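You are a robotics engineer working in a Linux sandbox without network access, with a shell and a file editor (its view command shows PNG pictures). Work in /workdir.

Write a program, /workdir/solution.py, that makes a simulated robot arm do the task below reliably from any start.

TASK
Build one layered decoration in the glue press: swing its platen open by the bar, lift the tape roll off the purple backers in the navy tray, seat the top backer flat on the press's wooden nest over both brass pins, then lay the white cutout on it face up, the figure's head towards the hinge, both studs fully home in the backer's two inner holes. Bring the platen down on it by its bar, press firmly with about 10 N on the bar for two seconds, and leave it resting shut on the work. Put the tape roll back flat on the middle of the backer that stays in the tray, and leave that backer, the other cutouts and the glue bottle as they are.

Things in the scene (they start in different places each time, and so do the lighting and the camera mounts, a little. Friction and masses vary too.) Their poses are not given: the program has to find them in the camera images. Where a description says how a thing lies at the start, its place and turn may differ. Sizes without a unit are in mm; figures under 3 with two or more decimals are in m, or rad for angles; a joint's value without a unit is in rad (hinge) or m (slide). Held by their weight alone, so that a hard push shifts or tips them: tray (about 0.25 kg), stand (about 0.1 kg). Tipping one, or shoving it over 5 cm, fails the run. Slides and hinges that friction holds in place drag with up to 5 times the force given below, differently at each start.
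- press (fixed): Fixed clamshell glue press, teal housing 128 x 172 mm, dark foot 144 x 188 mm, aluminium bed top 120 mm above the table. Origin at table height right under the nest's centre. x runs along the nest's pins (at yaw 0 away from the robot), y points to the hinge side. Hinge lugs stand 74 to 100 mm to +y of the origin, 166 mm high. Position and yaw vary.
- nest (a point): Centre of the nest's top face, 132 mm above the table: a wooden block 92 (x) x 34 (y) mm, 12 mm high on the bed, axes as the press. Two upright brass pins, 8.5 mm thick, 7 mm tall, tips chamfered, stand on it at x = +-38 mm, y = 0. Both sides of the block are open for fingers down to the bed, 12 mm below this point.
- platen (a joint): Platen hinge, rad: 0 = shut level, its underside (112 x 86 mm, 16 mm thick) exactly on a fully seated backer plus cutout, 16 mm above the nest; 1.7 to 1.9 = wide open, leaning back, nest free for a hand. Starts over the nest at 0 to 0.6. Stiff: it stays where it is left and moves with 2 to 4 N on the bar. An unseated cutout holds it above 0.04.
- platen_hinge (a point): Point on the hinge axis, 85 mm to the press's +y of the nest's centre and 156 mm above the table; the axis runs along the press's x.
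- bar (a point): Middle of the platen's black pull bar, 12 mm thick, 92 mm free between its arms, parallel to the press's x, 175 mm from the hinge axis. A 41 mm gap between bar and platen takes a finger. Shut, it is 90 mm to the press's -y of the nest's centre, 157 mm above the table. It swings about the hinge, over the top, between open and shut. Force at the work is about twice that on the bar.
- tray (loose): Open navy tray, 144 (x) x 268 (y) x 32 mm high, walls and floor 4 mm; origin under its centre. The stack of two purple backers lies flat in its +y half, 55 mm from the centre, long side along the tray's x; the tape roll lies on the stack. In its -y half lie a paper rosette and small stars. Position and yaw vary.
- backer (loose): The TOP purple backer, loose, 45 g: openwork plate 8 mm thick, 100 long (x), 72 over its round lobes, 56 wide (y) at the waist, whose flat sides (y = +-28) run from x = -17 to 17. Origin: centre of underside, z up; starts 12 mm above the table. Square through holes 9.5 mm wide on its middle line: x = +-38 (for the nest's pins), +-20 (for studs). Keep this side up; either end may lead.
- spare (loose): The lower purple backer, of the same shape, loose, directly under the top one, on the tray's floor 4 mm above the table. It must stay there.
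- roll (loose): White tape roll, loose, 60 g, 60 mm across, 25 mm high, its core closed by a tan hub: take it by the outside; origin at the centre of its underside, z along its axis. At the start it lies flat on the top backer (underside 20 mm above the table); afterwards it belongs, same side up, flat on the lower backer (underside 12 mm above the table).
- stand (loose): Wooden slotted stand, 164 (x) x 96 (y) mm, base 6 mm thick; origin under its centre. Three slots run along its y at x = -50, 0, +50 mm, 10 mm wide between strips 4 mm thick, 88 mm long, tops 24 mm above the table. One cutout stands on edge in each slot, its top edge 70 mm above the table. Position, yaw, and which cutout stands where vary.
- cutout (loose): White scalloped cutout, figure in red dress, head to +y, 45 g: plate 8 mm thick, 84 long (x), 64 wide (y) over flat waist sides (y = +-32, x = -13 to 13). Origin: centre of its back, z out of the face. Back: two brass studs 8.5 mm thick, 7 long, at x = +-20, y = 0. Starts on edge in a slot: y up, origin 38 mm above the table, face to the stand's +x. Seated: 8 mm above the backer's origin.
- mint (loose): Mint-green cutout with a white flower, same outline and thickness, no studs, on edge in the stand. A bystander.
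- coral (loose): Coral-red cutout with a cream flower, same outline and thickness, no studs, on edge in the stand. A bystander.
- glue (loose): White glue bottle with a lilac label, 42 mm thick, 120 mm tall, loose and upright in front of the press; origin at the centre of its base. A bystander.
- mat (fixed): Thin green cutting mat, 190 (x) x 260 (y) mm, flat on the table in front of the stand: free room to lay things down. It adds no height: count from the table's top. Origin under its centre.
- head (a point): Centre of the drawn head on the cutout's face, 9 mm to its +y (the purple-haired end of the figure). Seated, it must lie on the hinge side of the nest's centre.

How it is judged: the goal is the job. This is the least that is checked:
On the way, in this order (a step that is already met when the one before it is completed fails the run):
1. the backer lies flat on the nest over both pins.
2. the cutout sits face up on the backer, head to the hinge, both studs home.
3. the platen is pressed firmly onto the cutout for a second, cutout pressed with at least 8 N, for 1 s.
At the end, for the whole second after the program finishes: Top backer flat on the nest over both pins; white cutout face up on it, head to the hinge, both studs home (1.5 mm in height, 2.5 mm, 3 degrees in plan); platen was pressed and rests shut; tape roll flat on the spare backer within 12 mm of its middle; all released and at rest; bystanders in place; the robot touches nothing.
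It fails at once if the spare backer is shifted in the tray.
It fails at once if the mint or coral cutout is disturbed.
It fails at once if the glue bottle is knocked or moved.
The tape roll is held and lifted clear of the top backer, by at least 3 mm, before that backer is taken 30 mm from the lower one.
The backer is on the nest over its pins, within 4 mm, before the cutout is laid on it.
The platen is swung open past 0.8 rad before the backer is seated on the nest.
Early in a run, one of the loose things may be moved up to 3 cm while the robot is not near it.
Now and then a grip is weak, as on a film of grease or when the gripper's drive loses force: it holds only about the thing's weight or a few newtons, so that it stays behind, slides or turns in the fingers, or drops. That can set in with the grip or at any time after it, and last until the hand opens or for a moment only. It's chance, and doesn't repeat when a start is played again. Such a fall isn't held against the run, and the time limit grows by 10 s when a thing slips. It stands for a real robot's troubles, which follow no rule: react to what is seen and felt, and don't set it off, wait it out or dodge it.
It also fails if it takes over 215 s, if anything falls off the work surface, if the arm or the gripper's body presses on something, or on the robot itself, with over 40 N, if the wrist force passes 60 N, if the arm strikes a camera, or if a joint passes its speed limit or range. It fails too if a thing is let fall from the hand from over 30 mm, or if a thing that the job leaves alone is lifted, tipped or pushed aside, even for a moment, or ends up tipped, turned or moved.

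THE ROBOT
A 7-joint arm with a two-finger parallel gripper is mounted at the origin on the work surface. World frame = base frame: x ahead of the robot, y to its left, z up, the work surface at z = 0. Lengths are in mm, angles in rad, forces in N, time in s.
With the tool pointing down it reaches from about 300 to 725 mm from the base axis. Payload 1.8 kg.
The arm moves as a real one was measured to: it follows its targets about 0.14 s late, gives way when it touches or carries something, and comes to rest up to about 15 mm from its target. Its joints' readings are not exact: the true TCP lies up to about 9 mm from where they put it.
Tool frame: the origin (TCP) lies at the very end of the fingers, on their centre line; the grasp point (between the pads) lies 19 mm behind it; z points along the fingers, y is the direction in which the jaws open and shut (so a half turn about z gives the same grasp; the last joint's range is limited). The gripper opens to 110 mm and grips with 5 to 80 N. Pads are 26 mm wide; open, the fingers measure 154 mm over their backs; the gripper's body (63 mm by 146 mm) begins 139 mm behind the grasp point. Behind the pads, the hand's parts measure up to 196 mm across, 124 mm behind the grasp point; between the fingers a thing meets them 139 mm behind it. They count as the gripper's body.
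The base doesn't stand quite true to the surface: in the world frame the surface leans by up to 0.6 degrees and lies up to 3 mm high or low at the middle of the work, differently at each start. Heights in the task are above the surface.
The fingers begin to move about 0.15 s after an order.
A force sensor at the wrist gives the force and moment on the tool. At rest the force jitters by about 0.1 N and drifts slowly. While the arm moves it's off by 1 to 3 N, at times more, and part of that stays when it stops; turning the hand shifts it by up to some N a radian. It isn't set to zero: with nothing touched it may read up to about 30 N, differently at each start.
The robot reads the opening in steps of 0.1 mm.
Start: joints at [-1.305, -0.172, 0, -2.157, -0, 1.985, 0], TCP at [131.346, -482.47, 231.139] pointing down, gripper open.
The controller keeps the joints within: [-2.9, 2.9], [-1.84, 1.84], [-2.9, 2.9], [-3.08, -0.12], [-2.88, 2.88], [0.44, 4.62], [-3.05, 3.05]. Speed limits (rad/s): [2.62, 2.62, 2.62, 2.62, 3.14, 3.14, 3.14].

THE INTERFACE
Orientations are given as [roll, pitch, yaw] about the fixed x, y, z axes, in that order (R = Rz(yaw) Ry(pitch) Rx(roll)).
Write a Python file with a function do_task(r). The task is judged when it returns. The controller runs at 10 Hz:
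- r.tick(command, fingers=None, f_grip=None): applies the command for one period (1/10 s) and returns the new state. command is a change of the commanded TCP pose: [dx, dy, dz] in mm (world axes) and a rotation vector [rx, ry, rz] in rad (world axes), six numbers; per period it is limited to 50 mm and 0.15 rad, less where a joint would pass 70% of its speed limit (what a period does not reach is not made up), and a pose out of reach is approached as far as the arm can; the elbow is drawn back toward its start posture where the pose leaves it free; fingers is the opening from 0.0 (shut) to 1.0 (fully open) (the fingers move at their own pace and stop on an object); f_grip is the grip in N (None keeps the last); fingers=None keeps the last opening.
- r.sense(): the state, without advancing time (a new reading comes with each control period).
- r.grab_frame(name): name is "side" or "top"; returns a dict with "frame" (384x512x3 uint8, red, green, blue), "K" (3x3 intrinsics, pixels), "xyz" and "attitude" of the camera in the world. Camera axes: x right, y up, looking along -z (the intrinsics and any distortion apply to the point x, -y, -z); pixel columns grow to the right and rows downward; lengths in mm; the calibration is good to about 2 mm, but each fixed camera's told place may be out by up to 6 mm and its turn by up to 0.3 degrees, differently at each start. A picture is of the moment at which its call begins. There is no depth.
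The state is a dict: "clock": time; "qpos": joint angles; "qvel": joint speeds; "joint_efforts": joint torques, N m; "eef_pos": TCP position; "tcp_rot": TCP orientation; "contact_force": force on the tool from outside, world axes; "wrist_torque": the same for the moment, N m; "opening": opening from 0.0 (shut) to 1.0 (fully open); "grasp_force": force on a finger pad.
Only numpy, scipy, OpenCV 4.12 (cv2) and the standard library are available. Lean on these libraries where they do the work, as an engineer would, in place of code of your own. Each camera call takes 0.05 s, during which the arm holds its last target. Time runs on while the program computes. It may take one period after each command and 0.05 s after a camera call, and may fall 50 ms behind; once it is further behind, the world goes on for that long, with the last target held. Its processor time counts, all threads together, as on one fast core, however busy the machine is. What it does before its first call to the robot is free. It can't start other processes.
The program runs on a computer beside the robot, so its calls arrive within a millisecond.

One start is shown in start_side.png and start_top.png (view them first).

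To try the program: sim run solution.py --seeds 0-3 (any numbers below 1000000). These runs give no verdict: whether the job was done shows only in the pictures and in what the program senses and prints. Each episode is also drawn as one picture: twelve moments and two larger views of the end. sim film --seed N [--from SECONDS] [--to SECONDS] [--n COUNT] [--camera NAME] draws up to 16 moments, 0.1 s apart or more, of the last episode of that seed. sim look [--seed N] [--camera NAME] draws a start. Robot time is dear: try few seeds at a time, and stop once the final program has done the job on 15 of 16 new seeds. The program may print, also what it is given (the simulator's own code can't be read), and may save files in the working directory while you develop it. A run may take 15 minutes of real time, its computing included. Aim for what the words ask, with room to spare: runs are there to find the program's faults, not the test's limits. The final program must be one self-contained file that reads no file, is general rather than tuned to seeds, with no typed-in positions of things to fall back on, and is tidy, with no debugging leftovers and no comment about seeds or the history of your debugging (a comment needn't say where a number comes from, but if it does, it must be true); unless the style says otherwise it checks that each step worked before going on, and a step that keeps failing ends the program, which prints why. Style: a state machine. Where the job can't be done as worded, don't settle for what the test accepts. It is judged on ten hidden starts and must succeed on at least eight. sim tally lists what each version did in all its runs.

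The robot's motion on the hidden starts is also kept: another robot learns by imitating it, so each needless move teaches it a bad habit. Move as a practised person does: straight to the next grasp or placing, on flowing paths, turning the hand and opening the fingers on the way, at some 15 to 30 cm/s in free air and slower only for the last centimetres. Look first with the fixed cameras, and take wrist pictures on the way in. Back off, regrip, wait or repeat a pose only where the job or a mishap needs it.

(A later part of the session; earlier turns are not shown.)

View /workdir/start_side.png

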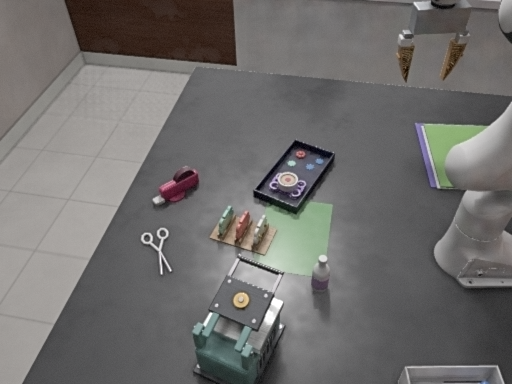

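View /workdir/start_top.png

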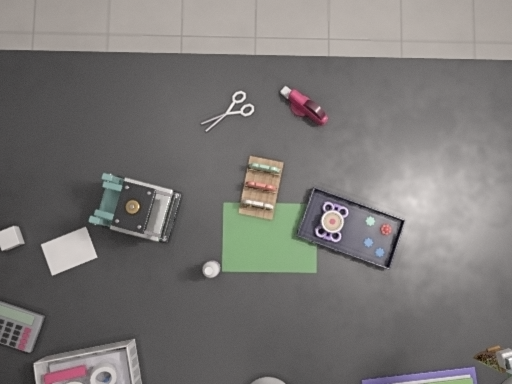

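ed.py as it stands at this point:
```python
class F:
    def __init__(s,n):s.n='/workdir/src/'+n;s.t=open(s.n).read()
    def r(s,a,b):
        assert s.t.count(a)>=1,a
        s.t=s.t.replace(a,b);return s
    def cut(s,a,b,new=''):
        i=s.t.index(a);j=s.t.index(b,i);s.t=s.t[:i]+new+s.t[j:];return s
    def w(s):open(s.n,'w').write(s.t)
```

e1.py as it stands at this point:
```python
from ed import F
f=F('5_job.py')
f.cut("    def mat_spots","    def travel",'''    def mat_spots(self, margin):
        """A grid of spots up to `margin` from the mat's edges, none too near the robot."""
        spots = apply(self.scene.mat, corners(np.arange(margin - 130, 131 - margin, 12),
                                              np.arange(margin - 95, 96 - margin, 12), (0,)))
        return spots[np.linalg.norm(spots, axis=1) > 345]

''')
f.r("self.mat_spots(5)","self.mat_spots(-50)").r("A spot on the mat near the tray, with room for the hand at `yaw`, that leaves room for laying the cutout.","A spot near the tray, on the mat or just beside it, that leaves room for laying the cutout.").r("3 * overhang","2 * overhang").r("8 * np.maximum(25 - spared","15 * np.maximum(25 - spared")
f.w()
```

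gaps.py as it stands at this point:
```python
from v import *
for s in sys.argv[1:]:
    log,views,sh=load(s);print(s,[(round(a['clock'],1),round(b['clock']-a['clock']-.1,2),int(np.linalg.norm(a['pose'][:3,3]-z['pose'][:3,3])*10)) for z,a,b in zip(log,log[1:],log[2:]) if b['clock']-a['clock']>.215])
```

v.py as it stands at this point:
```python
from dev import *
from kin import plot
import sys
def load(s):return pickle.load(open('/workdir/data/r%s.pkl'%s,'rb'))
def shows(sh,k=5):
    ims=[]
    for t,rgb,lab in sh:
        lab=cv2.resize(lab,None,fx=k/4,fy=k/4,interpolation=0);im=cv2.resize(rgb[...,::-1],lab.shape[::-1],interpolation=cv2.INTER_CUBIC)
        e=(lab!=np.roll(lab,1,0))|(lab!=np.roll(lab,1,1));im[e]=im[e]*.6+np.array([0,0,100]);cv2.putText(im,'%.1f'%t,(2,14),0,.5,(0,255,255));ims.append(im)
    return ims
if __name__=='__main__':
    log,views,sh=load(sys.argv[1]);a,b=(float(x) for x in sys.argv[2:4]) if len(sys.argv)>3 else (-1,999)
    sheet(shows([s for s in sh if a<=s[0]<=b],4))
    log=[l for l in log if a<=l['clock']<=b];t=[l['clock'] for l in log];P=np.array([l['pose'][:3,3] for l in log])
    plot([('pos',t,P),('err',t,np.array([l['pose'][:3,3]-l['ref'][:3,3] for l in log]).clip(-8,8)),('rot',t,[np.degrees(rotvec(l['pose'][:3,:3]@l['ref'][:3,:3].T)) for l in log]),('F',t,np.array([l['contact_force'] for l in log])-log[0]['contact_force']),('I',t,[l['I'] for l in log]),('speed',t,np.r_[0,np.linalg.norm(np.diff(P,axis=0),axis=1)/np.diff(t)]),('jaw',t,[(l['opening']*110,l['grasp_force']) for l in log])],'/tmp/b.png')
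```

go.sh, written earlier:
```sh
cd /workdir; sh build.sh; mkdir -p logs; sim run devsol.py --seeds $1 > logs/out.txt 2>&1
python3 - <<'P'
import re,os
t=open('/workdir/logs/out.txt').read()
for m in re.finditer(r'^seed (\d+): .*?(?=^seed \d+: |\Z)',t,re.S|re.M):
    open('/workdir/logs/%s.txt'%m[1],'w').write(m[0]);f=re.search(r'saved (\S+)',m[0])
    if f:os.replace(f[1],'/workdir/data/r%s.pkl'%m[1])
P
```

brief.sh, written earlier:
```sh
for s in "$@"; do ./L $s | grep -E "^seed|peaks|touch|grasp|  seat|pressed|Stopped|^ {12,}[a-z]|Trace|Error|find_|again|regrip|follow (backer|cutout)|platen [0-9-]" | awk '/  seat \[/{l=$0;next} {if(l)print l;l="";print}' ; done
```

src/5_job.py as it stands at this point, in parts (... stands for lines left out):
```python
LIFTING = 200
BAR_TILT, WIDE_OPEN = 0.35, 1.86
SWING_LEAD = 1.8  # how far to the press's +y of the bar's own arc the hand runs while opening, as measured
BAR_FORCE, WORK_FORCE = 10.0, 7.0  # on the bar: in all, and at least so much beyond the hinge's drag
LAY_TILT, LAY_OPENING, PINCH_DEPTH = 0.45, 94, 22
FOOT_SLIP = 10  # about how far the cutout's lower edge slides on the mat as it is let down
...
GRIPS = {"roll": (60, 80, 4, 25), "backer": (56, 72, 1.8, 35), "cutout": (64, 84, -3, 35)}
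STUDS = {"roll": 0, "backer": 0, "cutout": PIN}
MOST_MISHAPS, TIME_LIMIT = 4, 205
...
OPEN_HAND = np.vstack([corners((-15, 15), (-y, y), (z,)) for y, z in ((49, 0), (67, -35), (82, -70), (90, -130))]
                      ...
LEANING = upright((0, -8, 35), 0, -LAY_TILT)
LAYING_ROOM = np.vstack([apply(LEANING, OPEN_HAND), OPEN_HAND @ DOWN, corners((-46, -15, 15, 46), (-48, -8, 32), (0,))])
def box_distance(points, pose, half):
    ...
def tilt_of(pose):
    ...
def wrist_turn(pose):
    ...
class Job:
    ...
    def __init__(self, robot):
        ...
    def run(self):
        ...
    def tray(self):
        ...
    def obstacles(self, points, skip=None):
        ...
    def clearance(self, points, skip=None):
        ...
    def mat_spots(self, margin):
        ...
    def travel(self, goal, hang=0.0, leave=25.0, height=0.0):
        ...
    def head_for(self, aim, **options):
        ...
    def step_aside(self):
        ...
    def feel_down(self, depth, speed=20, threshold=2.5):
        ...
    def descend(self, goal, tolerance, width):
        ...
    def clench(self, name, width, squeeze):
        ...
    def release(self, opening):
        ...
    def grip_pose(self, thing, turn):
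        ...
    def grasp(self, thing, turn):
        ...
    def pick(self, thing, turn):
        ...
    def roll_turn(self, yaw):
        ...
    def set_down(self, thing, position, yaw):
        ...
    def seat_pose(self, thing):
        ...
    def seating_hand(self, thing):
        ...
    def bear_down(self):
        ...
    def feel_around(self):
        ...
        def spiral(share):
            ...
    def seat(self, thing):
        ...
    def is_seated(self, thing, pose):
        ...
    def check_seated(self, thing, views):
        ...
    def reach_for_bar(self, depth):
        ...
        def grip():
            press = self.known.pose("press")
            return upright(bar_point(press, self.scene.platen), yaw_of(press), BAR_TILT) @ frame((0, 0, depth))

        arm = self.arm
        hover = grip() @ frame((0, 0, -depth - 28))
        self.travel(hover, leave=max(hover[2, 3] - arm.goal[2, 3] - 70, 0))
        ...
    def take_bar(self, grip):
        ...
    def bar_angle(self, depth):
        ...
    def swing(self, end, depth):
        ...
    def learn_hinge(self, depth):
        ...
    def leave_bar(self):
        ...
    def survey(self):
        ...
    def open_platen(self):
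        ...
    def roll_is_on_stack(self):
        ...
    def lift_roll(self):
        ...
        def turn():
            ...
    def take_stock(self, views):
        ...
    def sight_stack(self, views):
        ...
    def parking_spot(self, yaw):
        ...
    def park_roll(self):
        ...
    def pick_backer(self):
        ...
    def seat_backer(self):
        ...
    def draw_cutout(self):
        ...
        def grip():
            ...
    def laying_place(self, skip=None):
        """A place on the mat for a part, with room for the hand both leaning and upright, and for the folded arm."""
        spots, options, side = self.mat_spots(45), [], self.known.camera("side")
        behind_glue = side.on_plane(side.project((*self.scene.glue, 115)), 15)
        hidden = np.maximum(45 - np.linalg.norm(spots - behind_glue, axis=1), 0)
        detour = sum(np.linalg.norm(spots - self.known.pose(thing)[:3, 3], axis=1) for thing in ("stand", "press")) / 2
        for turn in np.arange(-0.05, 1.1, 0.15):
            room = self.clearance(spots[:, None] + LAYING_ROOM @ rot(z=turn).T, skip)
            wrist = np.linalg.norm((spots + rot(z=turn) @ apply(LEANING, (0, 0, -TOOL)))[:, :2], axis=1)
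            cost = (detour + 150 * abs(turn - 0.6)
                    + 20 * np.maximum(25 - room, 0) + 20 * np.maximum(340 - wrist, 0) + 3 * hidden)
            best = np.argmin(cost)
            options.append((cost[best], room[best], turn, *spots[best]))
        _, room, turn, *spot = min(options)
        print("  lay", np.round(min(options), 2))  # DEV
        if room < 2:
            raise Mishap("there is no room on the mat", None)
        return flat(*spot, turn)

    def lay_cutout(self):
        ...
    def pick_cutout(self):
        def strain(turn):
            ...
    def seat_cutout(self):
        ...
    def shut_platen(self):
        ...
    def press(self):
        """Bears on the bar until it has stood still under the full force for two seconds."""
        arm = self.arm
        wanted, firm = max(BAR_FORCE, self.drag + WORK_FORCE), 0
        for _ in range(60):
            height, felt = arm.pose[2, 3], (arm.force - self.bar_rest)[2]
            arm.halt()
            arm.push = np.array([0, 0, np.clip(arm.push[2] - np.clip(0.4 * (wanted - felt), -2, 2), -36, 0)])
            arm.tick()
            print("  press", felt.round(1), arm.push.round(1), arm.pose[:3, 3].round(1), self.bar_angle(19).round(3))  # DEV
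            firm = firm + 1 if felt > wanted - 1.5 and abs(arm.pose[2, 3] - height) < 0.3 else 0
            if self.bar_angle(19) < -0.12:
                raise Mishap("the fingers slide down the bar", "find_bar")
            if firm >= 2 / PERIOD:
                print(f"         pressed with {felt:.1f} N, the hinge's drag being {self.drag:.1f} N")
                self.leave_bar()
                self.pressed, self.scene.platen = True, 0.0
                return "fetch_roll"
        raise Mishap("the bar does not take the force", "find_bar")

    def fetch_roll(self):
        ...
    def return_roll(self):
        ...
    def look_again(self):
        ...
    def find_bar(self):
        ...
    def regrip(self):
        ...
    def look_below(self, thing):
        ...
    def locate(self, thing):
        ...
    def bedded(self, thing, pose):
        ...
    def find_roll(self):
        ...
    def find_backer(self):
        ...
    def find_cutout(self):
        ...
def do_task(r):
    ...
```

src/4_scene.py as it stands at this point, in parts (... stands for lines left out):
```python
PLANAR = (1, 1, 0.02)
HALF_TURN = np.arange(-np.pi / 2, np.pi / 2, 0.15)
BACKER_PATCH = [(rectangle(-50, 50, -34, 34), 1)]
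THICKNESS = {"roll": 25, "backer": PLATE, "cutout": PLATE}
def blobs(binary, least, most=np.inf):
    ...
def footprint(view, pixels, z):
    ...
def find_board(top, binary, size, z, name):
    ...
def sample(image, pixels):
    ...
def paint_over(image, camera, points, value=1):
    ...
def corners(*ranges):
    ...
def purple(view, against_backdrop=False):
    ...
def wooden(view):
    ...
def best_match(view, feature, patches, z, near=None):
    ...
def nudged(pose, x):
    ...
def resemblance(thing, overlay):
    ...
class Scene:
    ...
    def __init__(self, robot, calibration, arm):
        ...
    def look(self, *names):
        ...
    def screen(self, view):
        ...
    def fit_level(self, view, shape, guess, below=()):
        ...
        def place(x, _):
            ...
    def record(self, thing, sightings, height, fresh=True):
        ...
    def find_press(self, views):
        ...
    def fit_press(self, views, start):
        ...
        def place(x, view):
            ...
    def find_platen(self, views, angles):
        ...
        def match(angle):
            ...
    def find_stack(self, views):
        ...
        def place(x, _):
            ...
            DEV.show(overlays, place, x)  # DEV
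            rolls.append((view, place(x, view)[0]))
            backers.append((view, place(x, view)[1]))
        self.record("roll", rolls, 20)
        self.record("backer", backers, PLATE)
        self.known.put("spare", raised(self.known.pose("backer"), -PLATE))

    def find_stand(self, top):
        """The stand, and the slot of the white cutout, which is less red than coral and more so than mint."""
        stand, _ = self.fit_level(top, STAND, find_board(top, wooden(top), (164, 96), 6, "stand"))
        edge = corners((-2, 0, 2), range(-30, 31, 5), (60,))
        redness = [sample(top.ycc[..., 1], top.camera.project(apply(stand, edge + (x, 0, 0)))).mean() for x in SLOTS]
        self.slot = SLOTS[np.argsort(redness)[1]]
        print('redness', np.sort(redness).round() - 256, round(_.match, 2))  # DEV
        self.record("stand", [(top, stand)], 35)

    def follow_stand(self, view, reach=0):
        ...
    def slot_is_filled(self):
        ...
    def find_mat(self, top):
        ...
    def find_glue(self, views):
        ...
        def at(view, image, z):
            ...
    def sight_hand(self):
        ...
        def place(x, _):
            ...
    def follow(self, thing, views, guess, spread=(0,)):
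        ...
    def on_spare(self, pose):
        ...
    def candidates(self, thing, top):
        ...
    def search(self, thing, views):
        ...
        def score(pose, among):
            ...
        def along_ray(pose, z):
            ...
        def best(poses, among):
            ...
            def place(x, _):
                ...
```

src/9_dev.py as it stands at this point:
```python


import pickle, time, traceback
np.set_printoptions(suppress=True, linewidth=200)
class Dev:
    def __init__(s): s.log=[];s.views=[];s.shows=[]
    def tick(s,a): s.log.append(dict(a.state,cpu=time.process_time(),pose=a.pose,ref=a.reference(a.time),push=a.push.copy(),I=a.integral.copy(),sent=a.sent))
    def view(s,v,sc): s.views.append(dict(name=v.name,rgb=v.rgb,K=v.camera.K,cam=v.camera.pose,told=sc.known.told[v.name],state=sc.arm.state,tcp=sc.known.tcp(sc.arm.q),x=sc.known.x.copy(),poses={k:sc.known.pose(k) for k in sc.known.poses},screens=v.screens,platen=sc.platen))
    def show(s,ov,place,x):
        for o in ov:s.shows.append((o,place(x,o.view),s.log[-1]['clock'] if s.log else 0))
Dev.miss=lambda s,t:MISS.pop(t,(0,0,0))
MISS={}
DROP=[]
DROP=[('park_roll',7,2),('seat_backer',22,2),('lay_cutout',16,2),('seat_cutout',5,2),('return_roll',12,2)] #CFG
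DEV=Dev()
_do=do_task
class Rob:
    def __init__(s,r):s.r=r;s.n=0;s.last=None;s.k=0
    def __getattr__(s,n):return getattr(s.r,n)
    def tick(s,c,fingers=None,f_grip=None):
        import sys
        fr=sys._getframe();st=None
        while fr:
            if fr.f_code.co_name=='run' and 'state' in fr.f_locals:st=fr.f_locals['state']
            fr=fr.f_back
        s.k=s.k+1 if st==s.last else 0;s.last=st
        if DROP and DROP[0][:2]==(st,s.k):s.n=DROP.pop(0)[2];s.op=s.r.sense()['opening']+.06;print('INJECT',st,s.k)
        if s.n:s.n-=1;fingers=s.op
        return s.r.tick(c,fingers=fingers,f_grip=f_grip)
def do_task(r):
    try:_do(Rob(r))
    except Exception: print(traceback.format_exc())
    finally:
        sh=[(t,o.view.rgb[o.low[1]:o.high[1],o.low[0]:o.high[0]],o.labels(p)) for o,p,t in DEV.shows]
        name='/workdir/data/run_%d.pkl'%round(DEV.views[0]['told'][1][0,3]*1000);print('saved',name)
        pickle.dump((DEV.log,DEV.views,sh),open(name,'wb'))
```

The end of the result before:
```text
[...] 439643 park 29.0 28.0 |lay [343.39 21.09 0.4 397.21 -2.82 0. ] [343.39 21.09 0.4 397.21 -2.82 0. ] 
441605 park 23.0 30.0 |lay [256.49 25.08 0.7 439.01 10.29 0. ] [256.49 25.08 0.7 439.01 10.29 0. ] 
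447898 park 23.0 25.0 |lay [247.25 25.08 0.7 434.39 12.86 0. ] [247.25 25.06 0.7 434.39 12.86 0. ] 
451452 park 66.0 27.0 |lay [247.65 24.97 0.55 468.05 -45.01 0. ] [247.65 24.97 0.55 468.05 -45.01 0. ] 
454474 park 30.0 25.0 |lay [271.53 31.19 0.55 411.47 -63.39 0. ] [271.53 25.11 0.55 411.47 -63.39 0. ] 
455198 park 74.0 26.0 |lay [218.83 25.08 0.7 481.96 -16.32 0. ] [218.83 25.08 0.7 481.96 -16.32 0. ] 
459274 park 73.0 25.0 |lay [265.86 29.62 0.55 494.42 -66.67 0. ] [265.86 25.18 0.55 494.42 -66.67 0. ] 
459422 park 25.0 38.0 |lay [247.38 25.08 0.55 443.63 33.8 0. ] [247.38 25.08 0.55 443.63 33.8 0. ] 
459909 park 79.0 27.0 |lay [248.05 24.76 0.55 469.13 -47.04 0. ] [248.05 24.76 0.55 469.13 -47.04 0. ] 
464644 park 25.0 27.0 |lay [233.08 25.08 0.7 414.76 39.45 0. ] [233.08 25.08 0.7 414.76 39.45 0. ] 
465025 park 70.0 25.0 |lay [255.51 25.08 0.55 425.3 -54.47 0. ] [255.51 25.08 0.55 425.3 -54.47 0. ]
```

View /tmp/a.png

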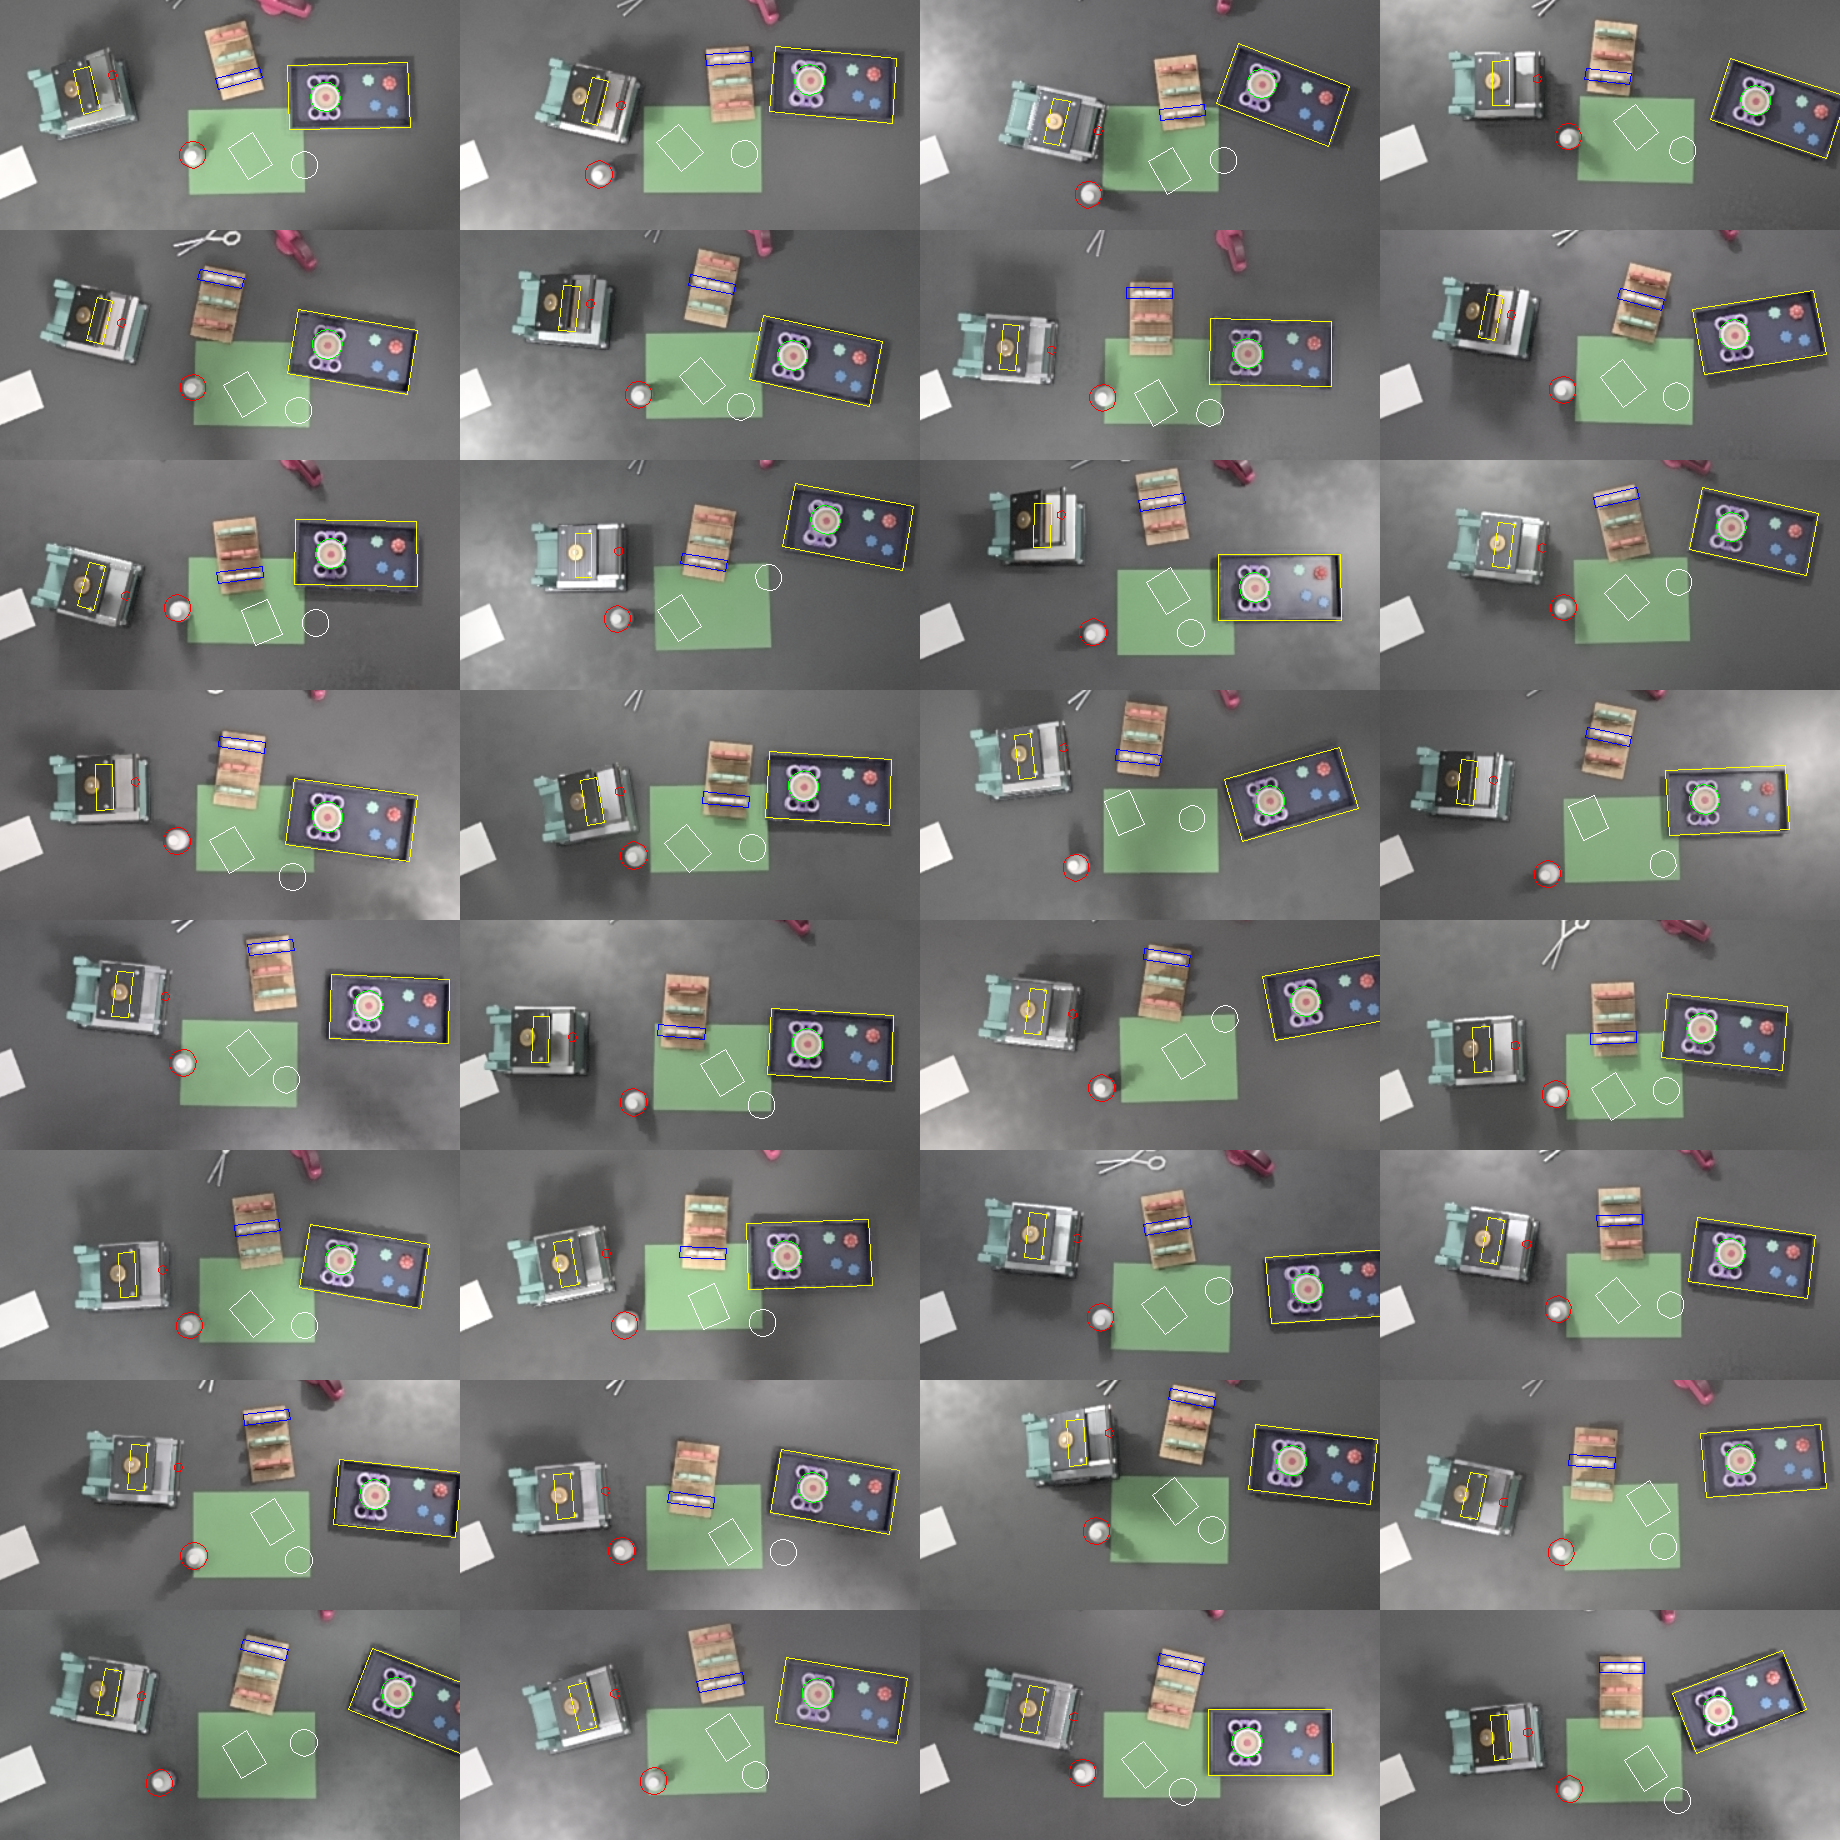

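```bash
cd /workdir && for s in 0 1 2 3 4 5 6 7 8; do echo seed $s; ./L $s | grep -E "^    (backer|glue|stand) " | cut -c1-110 | head -8; done; cat > e1.py <<'E'
from ed import F
f=F('5_job.py')
f.cut("        behind_glue =","        detour =",'''        press = self.known.pose("press")
        skyline = [(*self.scene.glue, 115), *apply(press, corners((-55, 0, 55), (-64,), (BED_TOP,))),
                   *apply(platen_pose(press, WIDE_OPEN), corners((-50, 0, 50), (-BAR_RADIUS,), (0,)))]
        shadows = np.array([side.on_plane(pixel, 15) for pixel in side.project(skyline)])
        hidden = np.maximum(50 - np.linalg.norm(spots[:, None] - shadows, axis=-1).min(1), 0)
''').w()
E
python3 e1.py; sh go.sh 8; sh brief.sh 8; python3 gaps.py 8
```

```text
seed 0
    glue [394.47875977 213.65081787] 3926.054 mat [449.47875977   3.65081787] 1.5631920697763388
    backer [('side', ([ 583.7, -228. ,   12. ]), (-0.093)), ('top', ([ 592.2, -232.2,   12. ]), (-0.112))]
    backer [('top', ([ 589.1, -233.3,   12. ]), (-0.116))]
    stand [('top', ([590.6, -62.1,   0. ]), (0.071))]
    glue [394.47875977 213.65081787] 4504.631 mat [449.47875977   3.65081787] 1.5631920697763388
    stand [('side', ([591. , -64.1,   0. ]), (0.088)), ('top', ([590. , -60.6,   0. ]), (0.063))]
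    backer [('side', ([ 591.1, -234.1,   12. ]), (-0.111)), ('top', ([ 590.3, -235. ,   12. ]), (-0.124))]
seed 1
    backer [('side', ([ 558.1, -174.8,   12. ]), (-0.008)), ('top', ([ 556.4, -166.1,   12. ]), (-0.001))]
    stand [('top', ([646.8,  34.3,   0. ]), (0.24))]
    glue [433. 117.] 3622.6313
    backer [('top', ([ 559.7, -169.8,   12. ]), (0.001))]
    glue [433. 117.] 4892.5103
    stand [('side', ([652. ,  24.4,   0. ]), (0.264))]
    backer [('side', ([ 562. , -175.4,   12. ]), (0.013)), ('top', ([ 561.5, -174.9,   12. ]), (0.003))]
    stand [('top', ([649.9,  26.4,   0. ]), (0.238))]
seed 2
    backer [('side', ([ 596.8, -215.4,   12. ]), (-0.362)), ('top', ([ 592.9, -220.4,   12. ]), (-0.353))]
    stand [('top', ([579.8, -38.5,   0. ]), (0.134))]
    glue [356. 156.] 6114.6494
    backer [('top', ([ 590.8, -220.3,   12. ]), (-0.353))]
    glue [352. 152.] 5702.864
    stand [('side', ([577.3, -40. ,   0. ]), (0.131))]
    backer [('side', ([ 591.4, -220.5,   12. ]), (-0.358)), ('top', ([ 590.9, -221.9,   12. ]), (-0.354))]
    stand [('top', ([575.9, -39.9,   0. ]), (0.133))]
seed 3
    backer [('side', ([ 538.8, -263.9,   12. ]), (-0.31)), ('top', ([ 537.6, -265.2,   12. ]), (-0.297))]
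    stand [('top', ([630.6,  55.6,   0. ]), (-0.095))]
    glue [442. 144.] 5863.1797
    backer [('top', ([ 539.1, -262.1,   12. ]), (-0.297))]
    glue [446. 144.] 5119.868
    stand [('side', ([631.6,  54.7,   0. ]), (-0.096))]
    backer [('top', ([ 540.2, -264.9,   12. ]), (-0.299))]
    stand [('top', ([631.6,  57.4,   0. ]), (-0.094))]
seed 4
    backer [('side', ([ 525.5, -166.7,   12. ]), (-0.171)), ('top', ([ 520.8, -167.7,   12. ]), (-0.163))]
    stand [('top', ([620.7,  80.3,   0. ]), (-0.189))]
    glue [430. 129.] 3026.4983
    backer [('top', ([ 524.9, -165.6,   12. ]), (-0.16))]
    glue [430. 129.] 4706.047
    stand [('side', ([623.4,  82.1,   0. ]), (-0.165))]
    backer [('side', ([ 526.1, -166.8,   12. ]), (-0.151)), ('top', ([ 525. , -166.1,   12. ]), (-0.167))]
    stand [('top', ([624. ,  81.8,   0. ]), (-0.188))]
seed 5
    backer [('side', ([ 485. , -194.7,   12. ]), (-0.24)), ('top', ([ 482.6, -193.5,   12. ]), (-0.229))]
    stand [('top', ([639.3, -20.1,   0. ]), (-0.222))]
    glue [405. 138.] 5088.9697
    backer [('top', ([ 486. , -192.5,   12. ]), (-0.229))]
    glue [405. 134.] 4444.1074
    stand [('side', ([643.5, -22.8,   0. ]), (-0.214))]
    backer [('side', ([ 487. , -194.8,   12. ]), (-0.217)), ('top', ([ 486.5, -195.7,   12. ]), (-0.218))]
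    stand [('top', ([640.7, -21.8,   0. ]), (-0.224))]
seed 6
    backer [('side', ([ 511.6, -187.5,   12. ]), (-0.049)), ('top', ([ 509.8, -187.3,   12. ]), (-0.007))]
    stand [('top', ([584.1,  26.4,   0. ]), (0.009))]
    glue [412. 122.] 4211.3916
    backer [('top', ([ 512.7, -184.7,   12. ]), (-0.008))]
    glue [412. 122.] 5902.577
    stand [('side', ([588.2,  26.1,   0. ]), (0.013))]
    backer [('side', ([ 512.4, -183. ,   12. ]), (-0.013)), ('top', ([ 512.7, -184.2,   12. ]), (-0.005))]
    stand [('top', ([587.8,  27.7,   0. ]), (-0.003))]
seed 7
    backer [('side', ([ 547.5, -215. ,   12. ]), (0.179)), ('top', ([ 543.7, -218.5,   12. ]), (0.193))]
    stand [('top', ([617.7, -12.2,   0. ]), (-0.225))]
    glue [421. 150.] 3862.4622
    backer [('top', ([ 547.3, -218.5,   12. ]), (0.193))]
    glue [421. 146.] 3046.2527
    stand [('side', ([619.9, -14.9,   0. ]), (-0.224))]
    backer [('side', ([ 544.1, -216.9,   12. ]), (0.182)), ('top', ([ 544.4, -217.4,   12. ]), (0.19))]
    stand [('top', ([618.2,  -9.4,   0. ]), (-0.227))]
seed 8
    backer [('side', ([ 554.3, -281.3,   12. ]), (-0.254)), ('top', ([ 557.5, -274.7,   12. ]), (-0.259))]
    stand [('top', ([1016.5,   21.6,    0. ]), (-1.573))]
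    glue [382. 138.] 2166.9062
    backer [('top', ([ 558.7, -273.2,   12. ]), (-0.259))]
    glue [386. 146.] 2151.7246
    stand [('side', ([1079.1,   19.4,    0. ]), (-1.598))]
    backer [('side', ([ 557.1, -271.9,   12. ]), (-0.257)), ('top', ([ 557.3, -271.7,   12. ]), (-0.26))]
    backer [('side', ([494.7, 215. , 120. ]), (0.139)), ('top', ([494.6, 214.6, 120. ]), (0.147))]
seed 8: ran (71.88 s, 1.48 s of it while the program computed)
  peaks (forces smoothed over 0.04 s; joint_speed as a share of its limit): {'wrist_N': 13.77, 'joint_speed': 0.69}
      0.0 s  survey
    platen 0.158 [((0.95), (1.0)), ((0.97), (1.0))]
      0.0 s  open_platen
    clench 8.4 45.0
      8.7 s  lift_roll
    touch [ 557.6 -272.9   22.6] 6.2 1.6
    clench 57.2 25.0
    grasp [0.24 0.03 4.42]
     14.6 s  park_roll
      lay [250.19  25.08   0.55 405.93 -27.09   0.  ]
    platen 1.863 [((0.97), (1.0)), ((0.95), (1.0))]
    hinge [3.01 1.9 ] 0.45
    INJECT park_roll 7
             the roll slipped out of the fingers
     15.8 s  find_roll
    search [ 450.5 -170.7   -1.5] [-0.09 -0.07 -0.27] [0.78 0.92]
    search [528.3 -47.    5.4] [ 0.76 -0.55  0.77] [0.   0.67]
     17.6 s  pick_backer
    follow backer side [ 0.39 -0.8   0.    0.    0.    0.  ] 0.88 1.0
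    follow backer top [ 0.21  0.01  0.    0.    0.   -0.  ] 0.89 1.0
    clench 53.0 35.0
    grasp [-0.01  0.26  2.04]
     21.5 s  seat_backer
    INJECT seat_backer 22
             the backer slipped out of the fingers
     24.1 s  find_backer
    search [ 559.2 -271.1    2.5] [ 0.01 -0.01 -0.25] [0.87 0.9 ]
    search [494.5 213.4 119.3] [-0.01  0.01  0.1 ] [0.87 0.85]
    follow backer side [ 0.    0.44  0.    0.    0.   -0.  ] 0.87 1.0
    follow backer top [-0.05 -0.35  0.    0.    0.    0.  ] 0.85 1.0
     26.7 s  pick_backer
    clench 53.1 35.2
    grasp [0.09 1.68 1.8 ]
     30.8 s  seat_backer
    touch [484.9 272.6 134.2] 3.6 1.1
      seat [ 0.468 -0.932  0.183  0.001 -0.     0.001] [ 0.6  0.2 10.5]
     34.0 s  draw_cutout
    follow backer side [0.03 0.93 0.   0.   0.   0.  ] 0.91 0.57
    follow backer top [ 0.15  0.88  0.    0.    0.   -0.  ] 0.82 1.0
    seated? backer [0.  0.9 0. ] 0.003
    seated? backer [0.2 1.8 0. ] -0.001
    clench 6.5 25.0
     37.9 s  lay_cutout
      lay [247.58  25.08   0.55 393.91  -3.1    0.  ]
    INJECT lay_cutout 16
    touch [405.5 -15.9  46.8] 3.9 1.6
    follow cutout side [-4.73  4.13  0.    0.    0.    0.03] 0.93 0.77
    clench 61.1 35.0
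    grasp [ 0.24 -0.59 -3.3 ]
     43.7 s  seat_cutout
    INJECT seat_cutout 5
             the cutout slipped out of the fingers
     44.6 s  find_cutout
    search [403.    0.5   5.4] [-0.03  0.    0.54] [0.88 0.93]
    follow cutout side [-0.27  1.26  0.    0.    0.    0.01] 0.9 1.0
    follow cutout top [ 0.37 -0.97  0.    0.    0.   -0.01] 0.93 1.0
     46.4 s  pick_cutout
    clench 61.1 35.0
    grasp [ 0.24 -0.72 -3.16]
     49.9 s  seat_cutout
    touch [485.8 273.1 136.8] 4.9 1.9
      seat [ 1.384  0.286  1.047 -0.002  0.001  0.001] [ 1.   0.6 11. ]
     54.3 s  shut_platen
    follow cutout side [-0.9   0.97  0.    0.    0.    0.  ] 0.0 0.27
    follow cutout top [-0.39  2.02  0.    0.    0.   -0.01] 0.91 1.0
    seated? cutout [-0.4  2.   0. ] -0.007
    clench 8.4 45.0
     61.0 s  press
             pressed with 13.7 N, the hinge's drag being 6.8 N
     63.8 s  fetch_roll
    clench 57.2 25.0
    grasp [-0.01  0.45  3.94]
     67.7 s  return_roll
    platen -0.008 [((0.95), (1.0)), ((0.97), (1.0))]
    INJECT return_roll 12
    touch [ 557.7 -271.4   25.3] 7.1 1.6
    The decoration is pressed and the roll is back.
seed 8 drawn, picture: /workdir/pics/film_51_8.png
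8 [(17.6, 0.47, 11), (26.7, 0.71, 12), (46.4, 0.34, 8)]
```

```bash
cd /workdir && cat > e1.py <<'E'
from ed import F
f=F('4_scene.py')
f.r('''    def find_stand(self''','''    def follow_spare(self, top):
        """Finds the bare lower backer again, should the tray have been shifted."""
        spare = self.known.pose("spare")
        guess, _ = best_match(top, purple(top), BACKER_PATCH, spare[2, 3] + PLATE, spare[:3, 3])
        if np.linalg.norm(between(spare, guess)[:2]) > 6:
            sightings = self.follow("backer", [top], raised(guess, -PLATE))
            if sightings:
                self.record("spare", sightings, PLATE)

    def find_stand(self''').w()
f=F('5_job.py')
f.r('''                self.pressed, self.scene.platen = True, 0.0
''','''                self.pressed, self.scene.platen = True, 0.0
                self.chores.append(partial(self.scene.follow_spare, *self.scene.look("top")))
''').w()
f=F('9_dev.py')
f.r("DROP=[]\n","DROP=[]\nSHIFT=[]\n").r("st=fr.f_locals['state']","st=fr.f_locals['state'];job=fr.f_locals['self']")
f.r("        if s.n:","""        if SHIFT and SHIFT[0][:2]==(st,s.k):
            _,_,names,d=SHIFT.pop(0);print('INJECT shift',names)
            for n in names:job.known.x[job.known.THINGS[n]]+=d
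        if s.n:""").w()
E
python3 e1.py; cfg(){ sed -i "/#CFG/c\\$1 #CFG" src/9_dev.py; }; cfg "SHIFT=[('open_platen',0,('roll','backer','spare'),(21,-21)),('open_platen',1,('stand',),(-20,22)),('seat_backer',3,('stand',),(25,-15)),('seat_cutout',3,('spare',),(-15,25))]"; sed -i 's/|search/|follow stand|search/; s/|clench|/|/' brief.sh; sh go.sh 9; sh brief.sh 9; python3 gaps.py 9; python3 v.py 9
```

View /tmp/b.png

```text
seed 9: ran (60.43 s, 0.48 s of it while the program computed)
  peaks (forces smoothed over 0.04 s; joint_speed as a share of its limit): {'wrist_N': 16.94, 'joint_speed': 0.61}
      0.0 s  survey
    platen 0.155 [((0.97), (1.0)), ((0.95), (1.0))]
      0.0 s  open_platen
    INJECT shift ('roll', 'backer', 'spare')
    INJECT shift ('stand',)
      8.9 s  lift_roll
    touch [ 577.6 -213.8   20.8] 5.7 1.8
    grasp [-0.29  0.35  4.12]
     14.7 s  park_roll
      lay [238.29  24.96   0.55 474.09  -5.23   0.  ]
    platen 1.883 [((0.97), (1.0)), ((0.94), (1.0))]
    hinge [2.91 2.31] 0.46
    follow stand [ 20.954 -23.348   0.      0.      0.      0.013] 0.94 1.0
    touch [ 414.2 -100.4    4.3] 4.0 2.4
     17.3 s  pick_backer
    follow backer side [ 1.08 -0.91  0.    0.    0.   -0.  ] 0.91 1.0
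    follow backer top [-0.67  0.6   0.    0.    0.    0.  ] 0.91 1.0
    grasp [-0.06  0.3   2.09]
     20.4 s  seat_backer
    INJECT shift ('stand',)
    touch [605.8 256.6 134.5] 2.5 1.2
      seat [ 0.449 -0.289  0.092  0.001  0.    -0.   ] [-4.7 -2.2  7.6]
     25.1 s  draw_cutout
    follow stand [-26.246  16.328   0.      0.      0.     -0.013] 0.92 1.0
    follow stand [ 1.091 -0.46   0.     0.     0.     0.01 ] 0.94 1.0
    follow backer side [0.39 0.04 0.   0.   0.   0.01] 0.84 0.51
    follow backer top [ 1.11  0.95  0.    0.    0.   -0.01] 0.84 1.0
    seated? backer [0.4 0.  0. ] 0.006
    seated? backer [1.5 1.  0. ] -0.006
     29.2 s  lay_cutout
      lay [235.    26.06   0.55 486.09  -5.31   0.  ]
    touch [497.  -21.5  39.1] 4.9 0.2
    follow cutout side [-4.04  3.97  0.    0.    0.    0.  ] 0.83 0.62
    grasp [-0.09 -0.47 -3.19]
     35.5 s  seat_cutout
    INJECT shift ('spare',)
    touch [605.8 256.7 136.9] 3.1 1.3
      seat [ 0.635  0.083  0.204  0.001 -0.    -0.   ] [-2.5 -1.1  3.3]
     39.9 s  shut_platen
    follow cutout side [0.08 0.3  0.   0.   0.   0.  ] 0.95 0.41
    follow cutout top [0.7  0.17 0.   0.   0.   0.  ] 0.91 0.9
    seated? cutout [0.1 0.3 0. ] 0.002
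    seated? cutout [0.8 0.5 0. ] 0.003
     46.6 s  press
             pressed with 13.6 N, the hinge's drag being 6.6 N
     51.9 s  fetch_roll
    follow backer top [-1.04  0.44  0.    0.    0.   -0.06] 0.88 1.0
    grasp [-0.49 -0.38  3.95]
     55.7 s  return_roll
    platen 0.012 [((0.97), (1.0)), ((0.95), (1.0))]
    touch [ 579.9 -216.2   15.5] 11.9 0.1
    The decoration is pressed and the roll is back.
seed 9 drawn, picture: /workdir/pics/film_52_9.png
9 []
```

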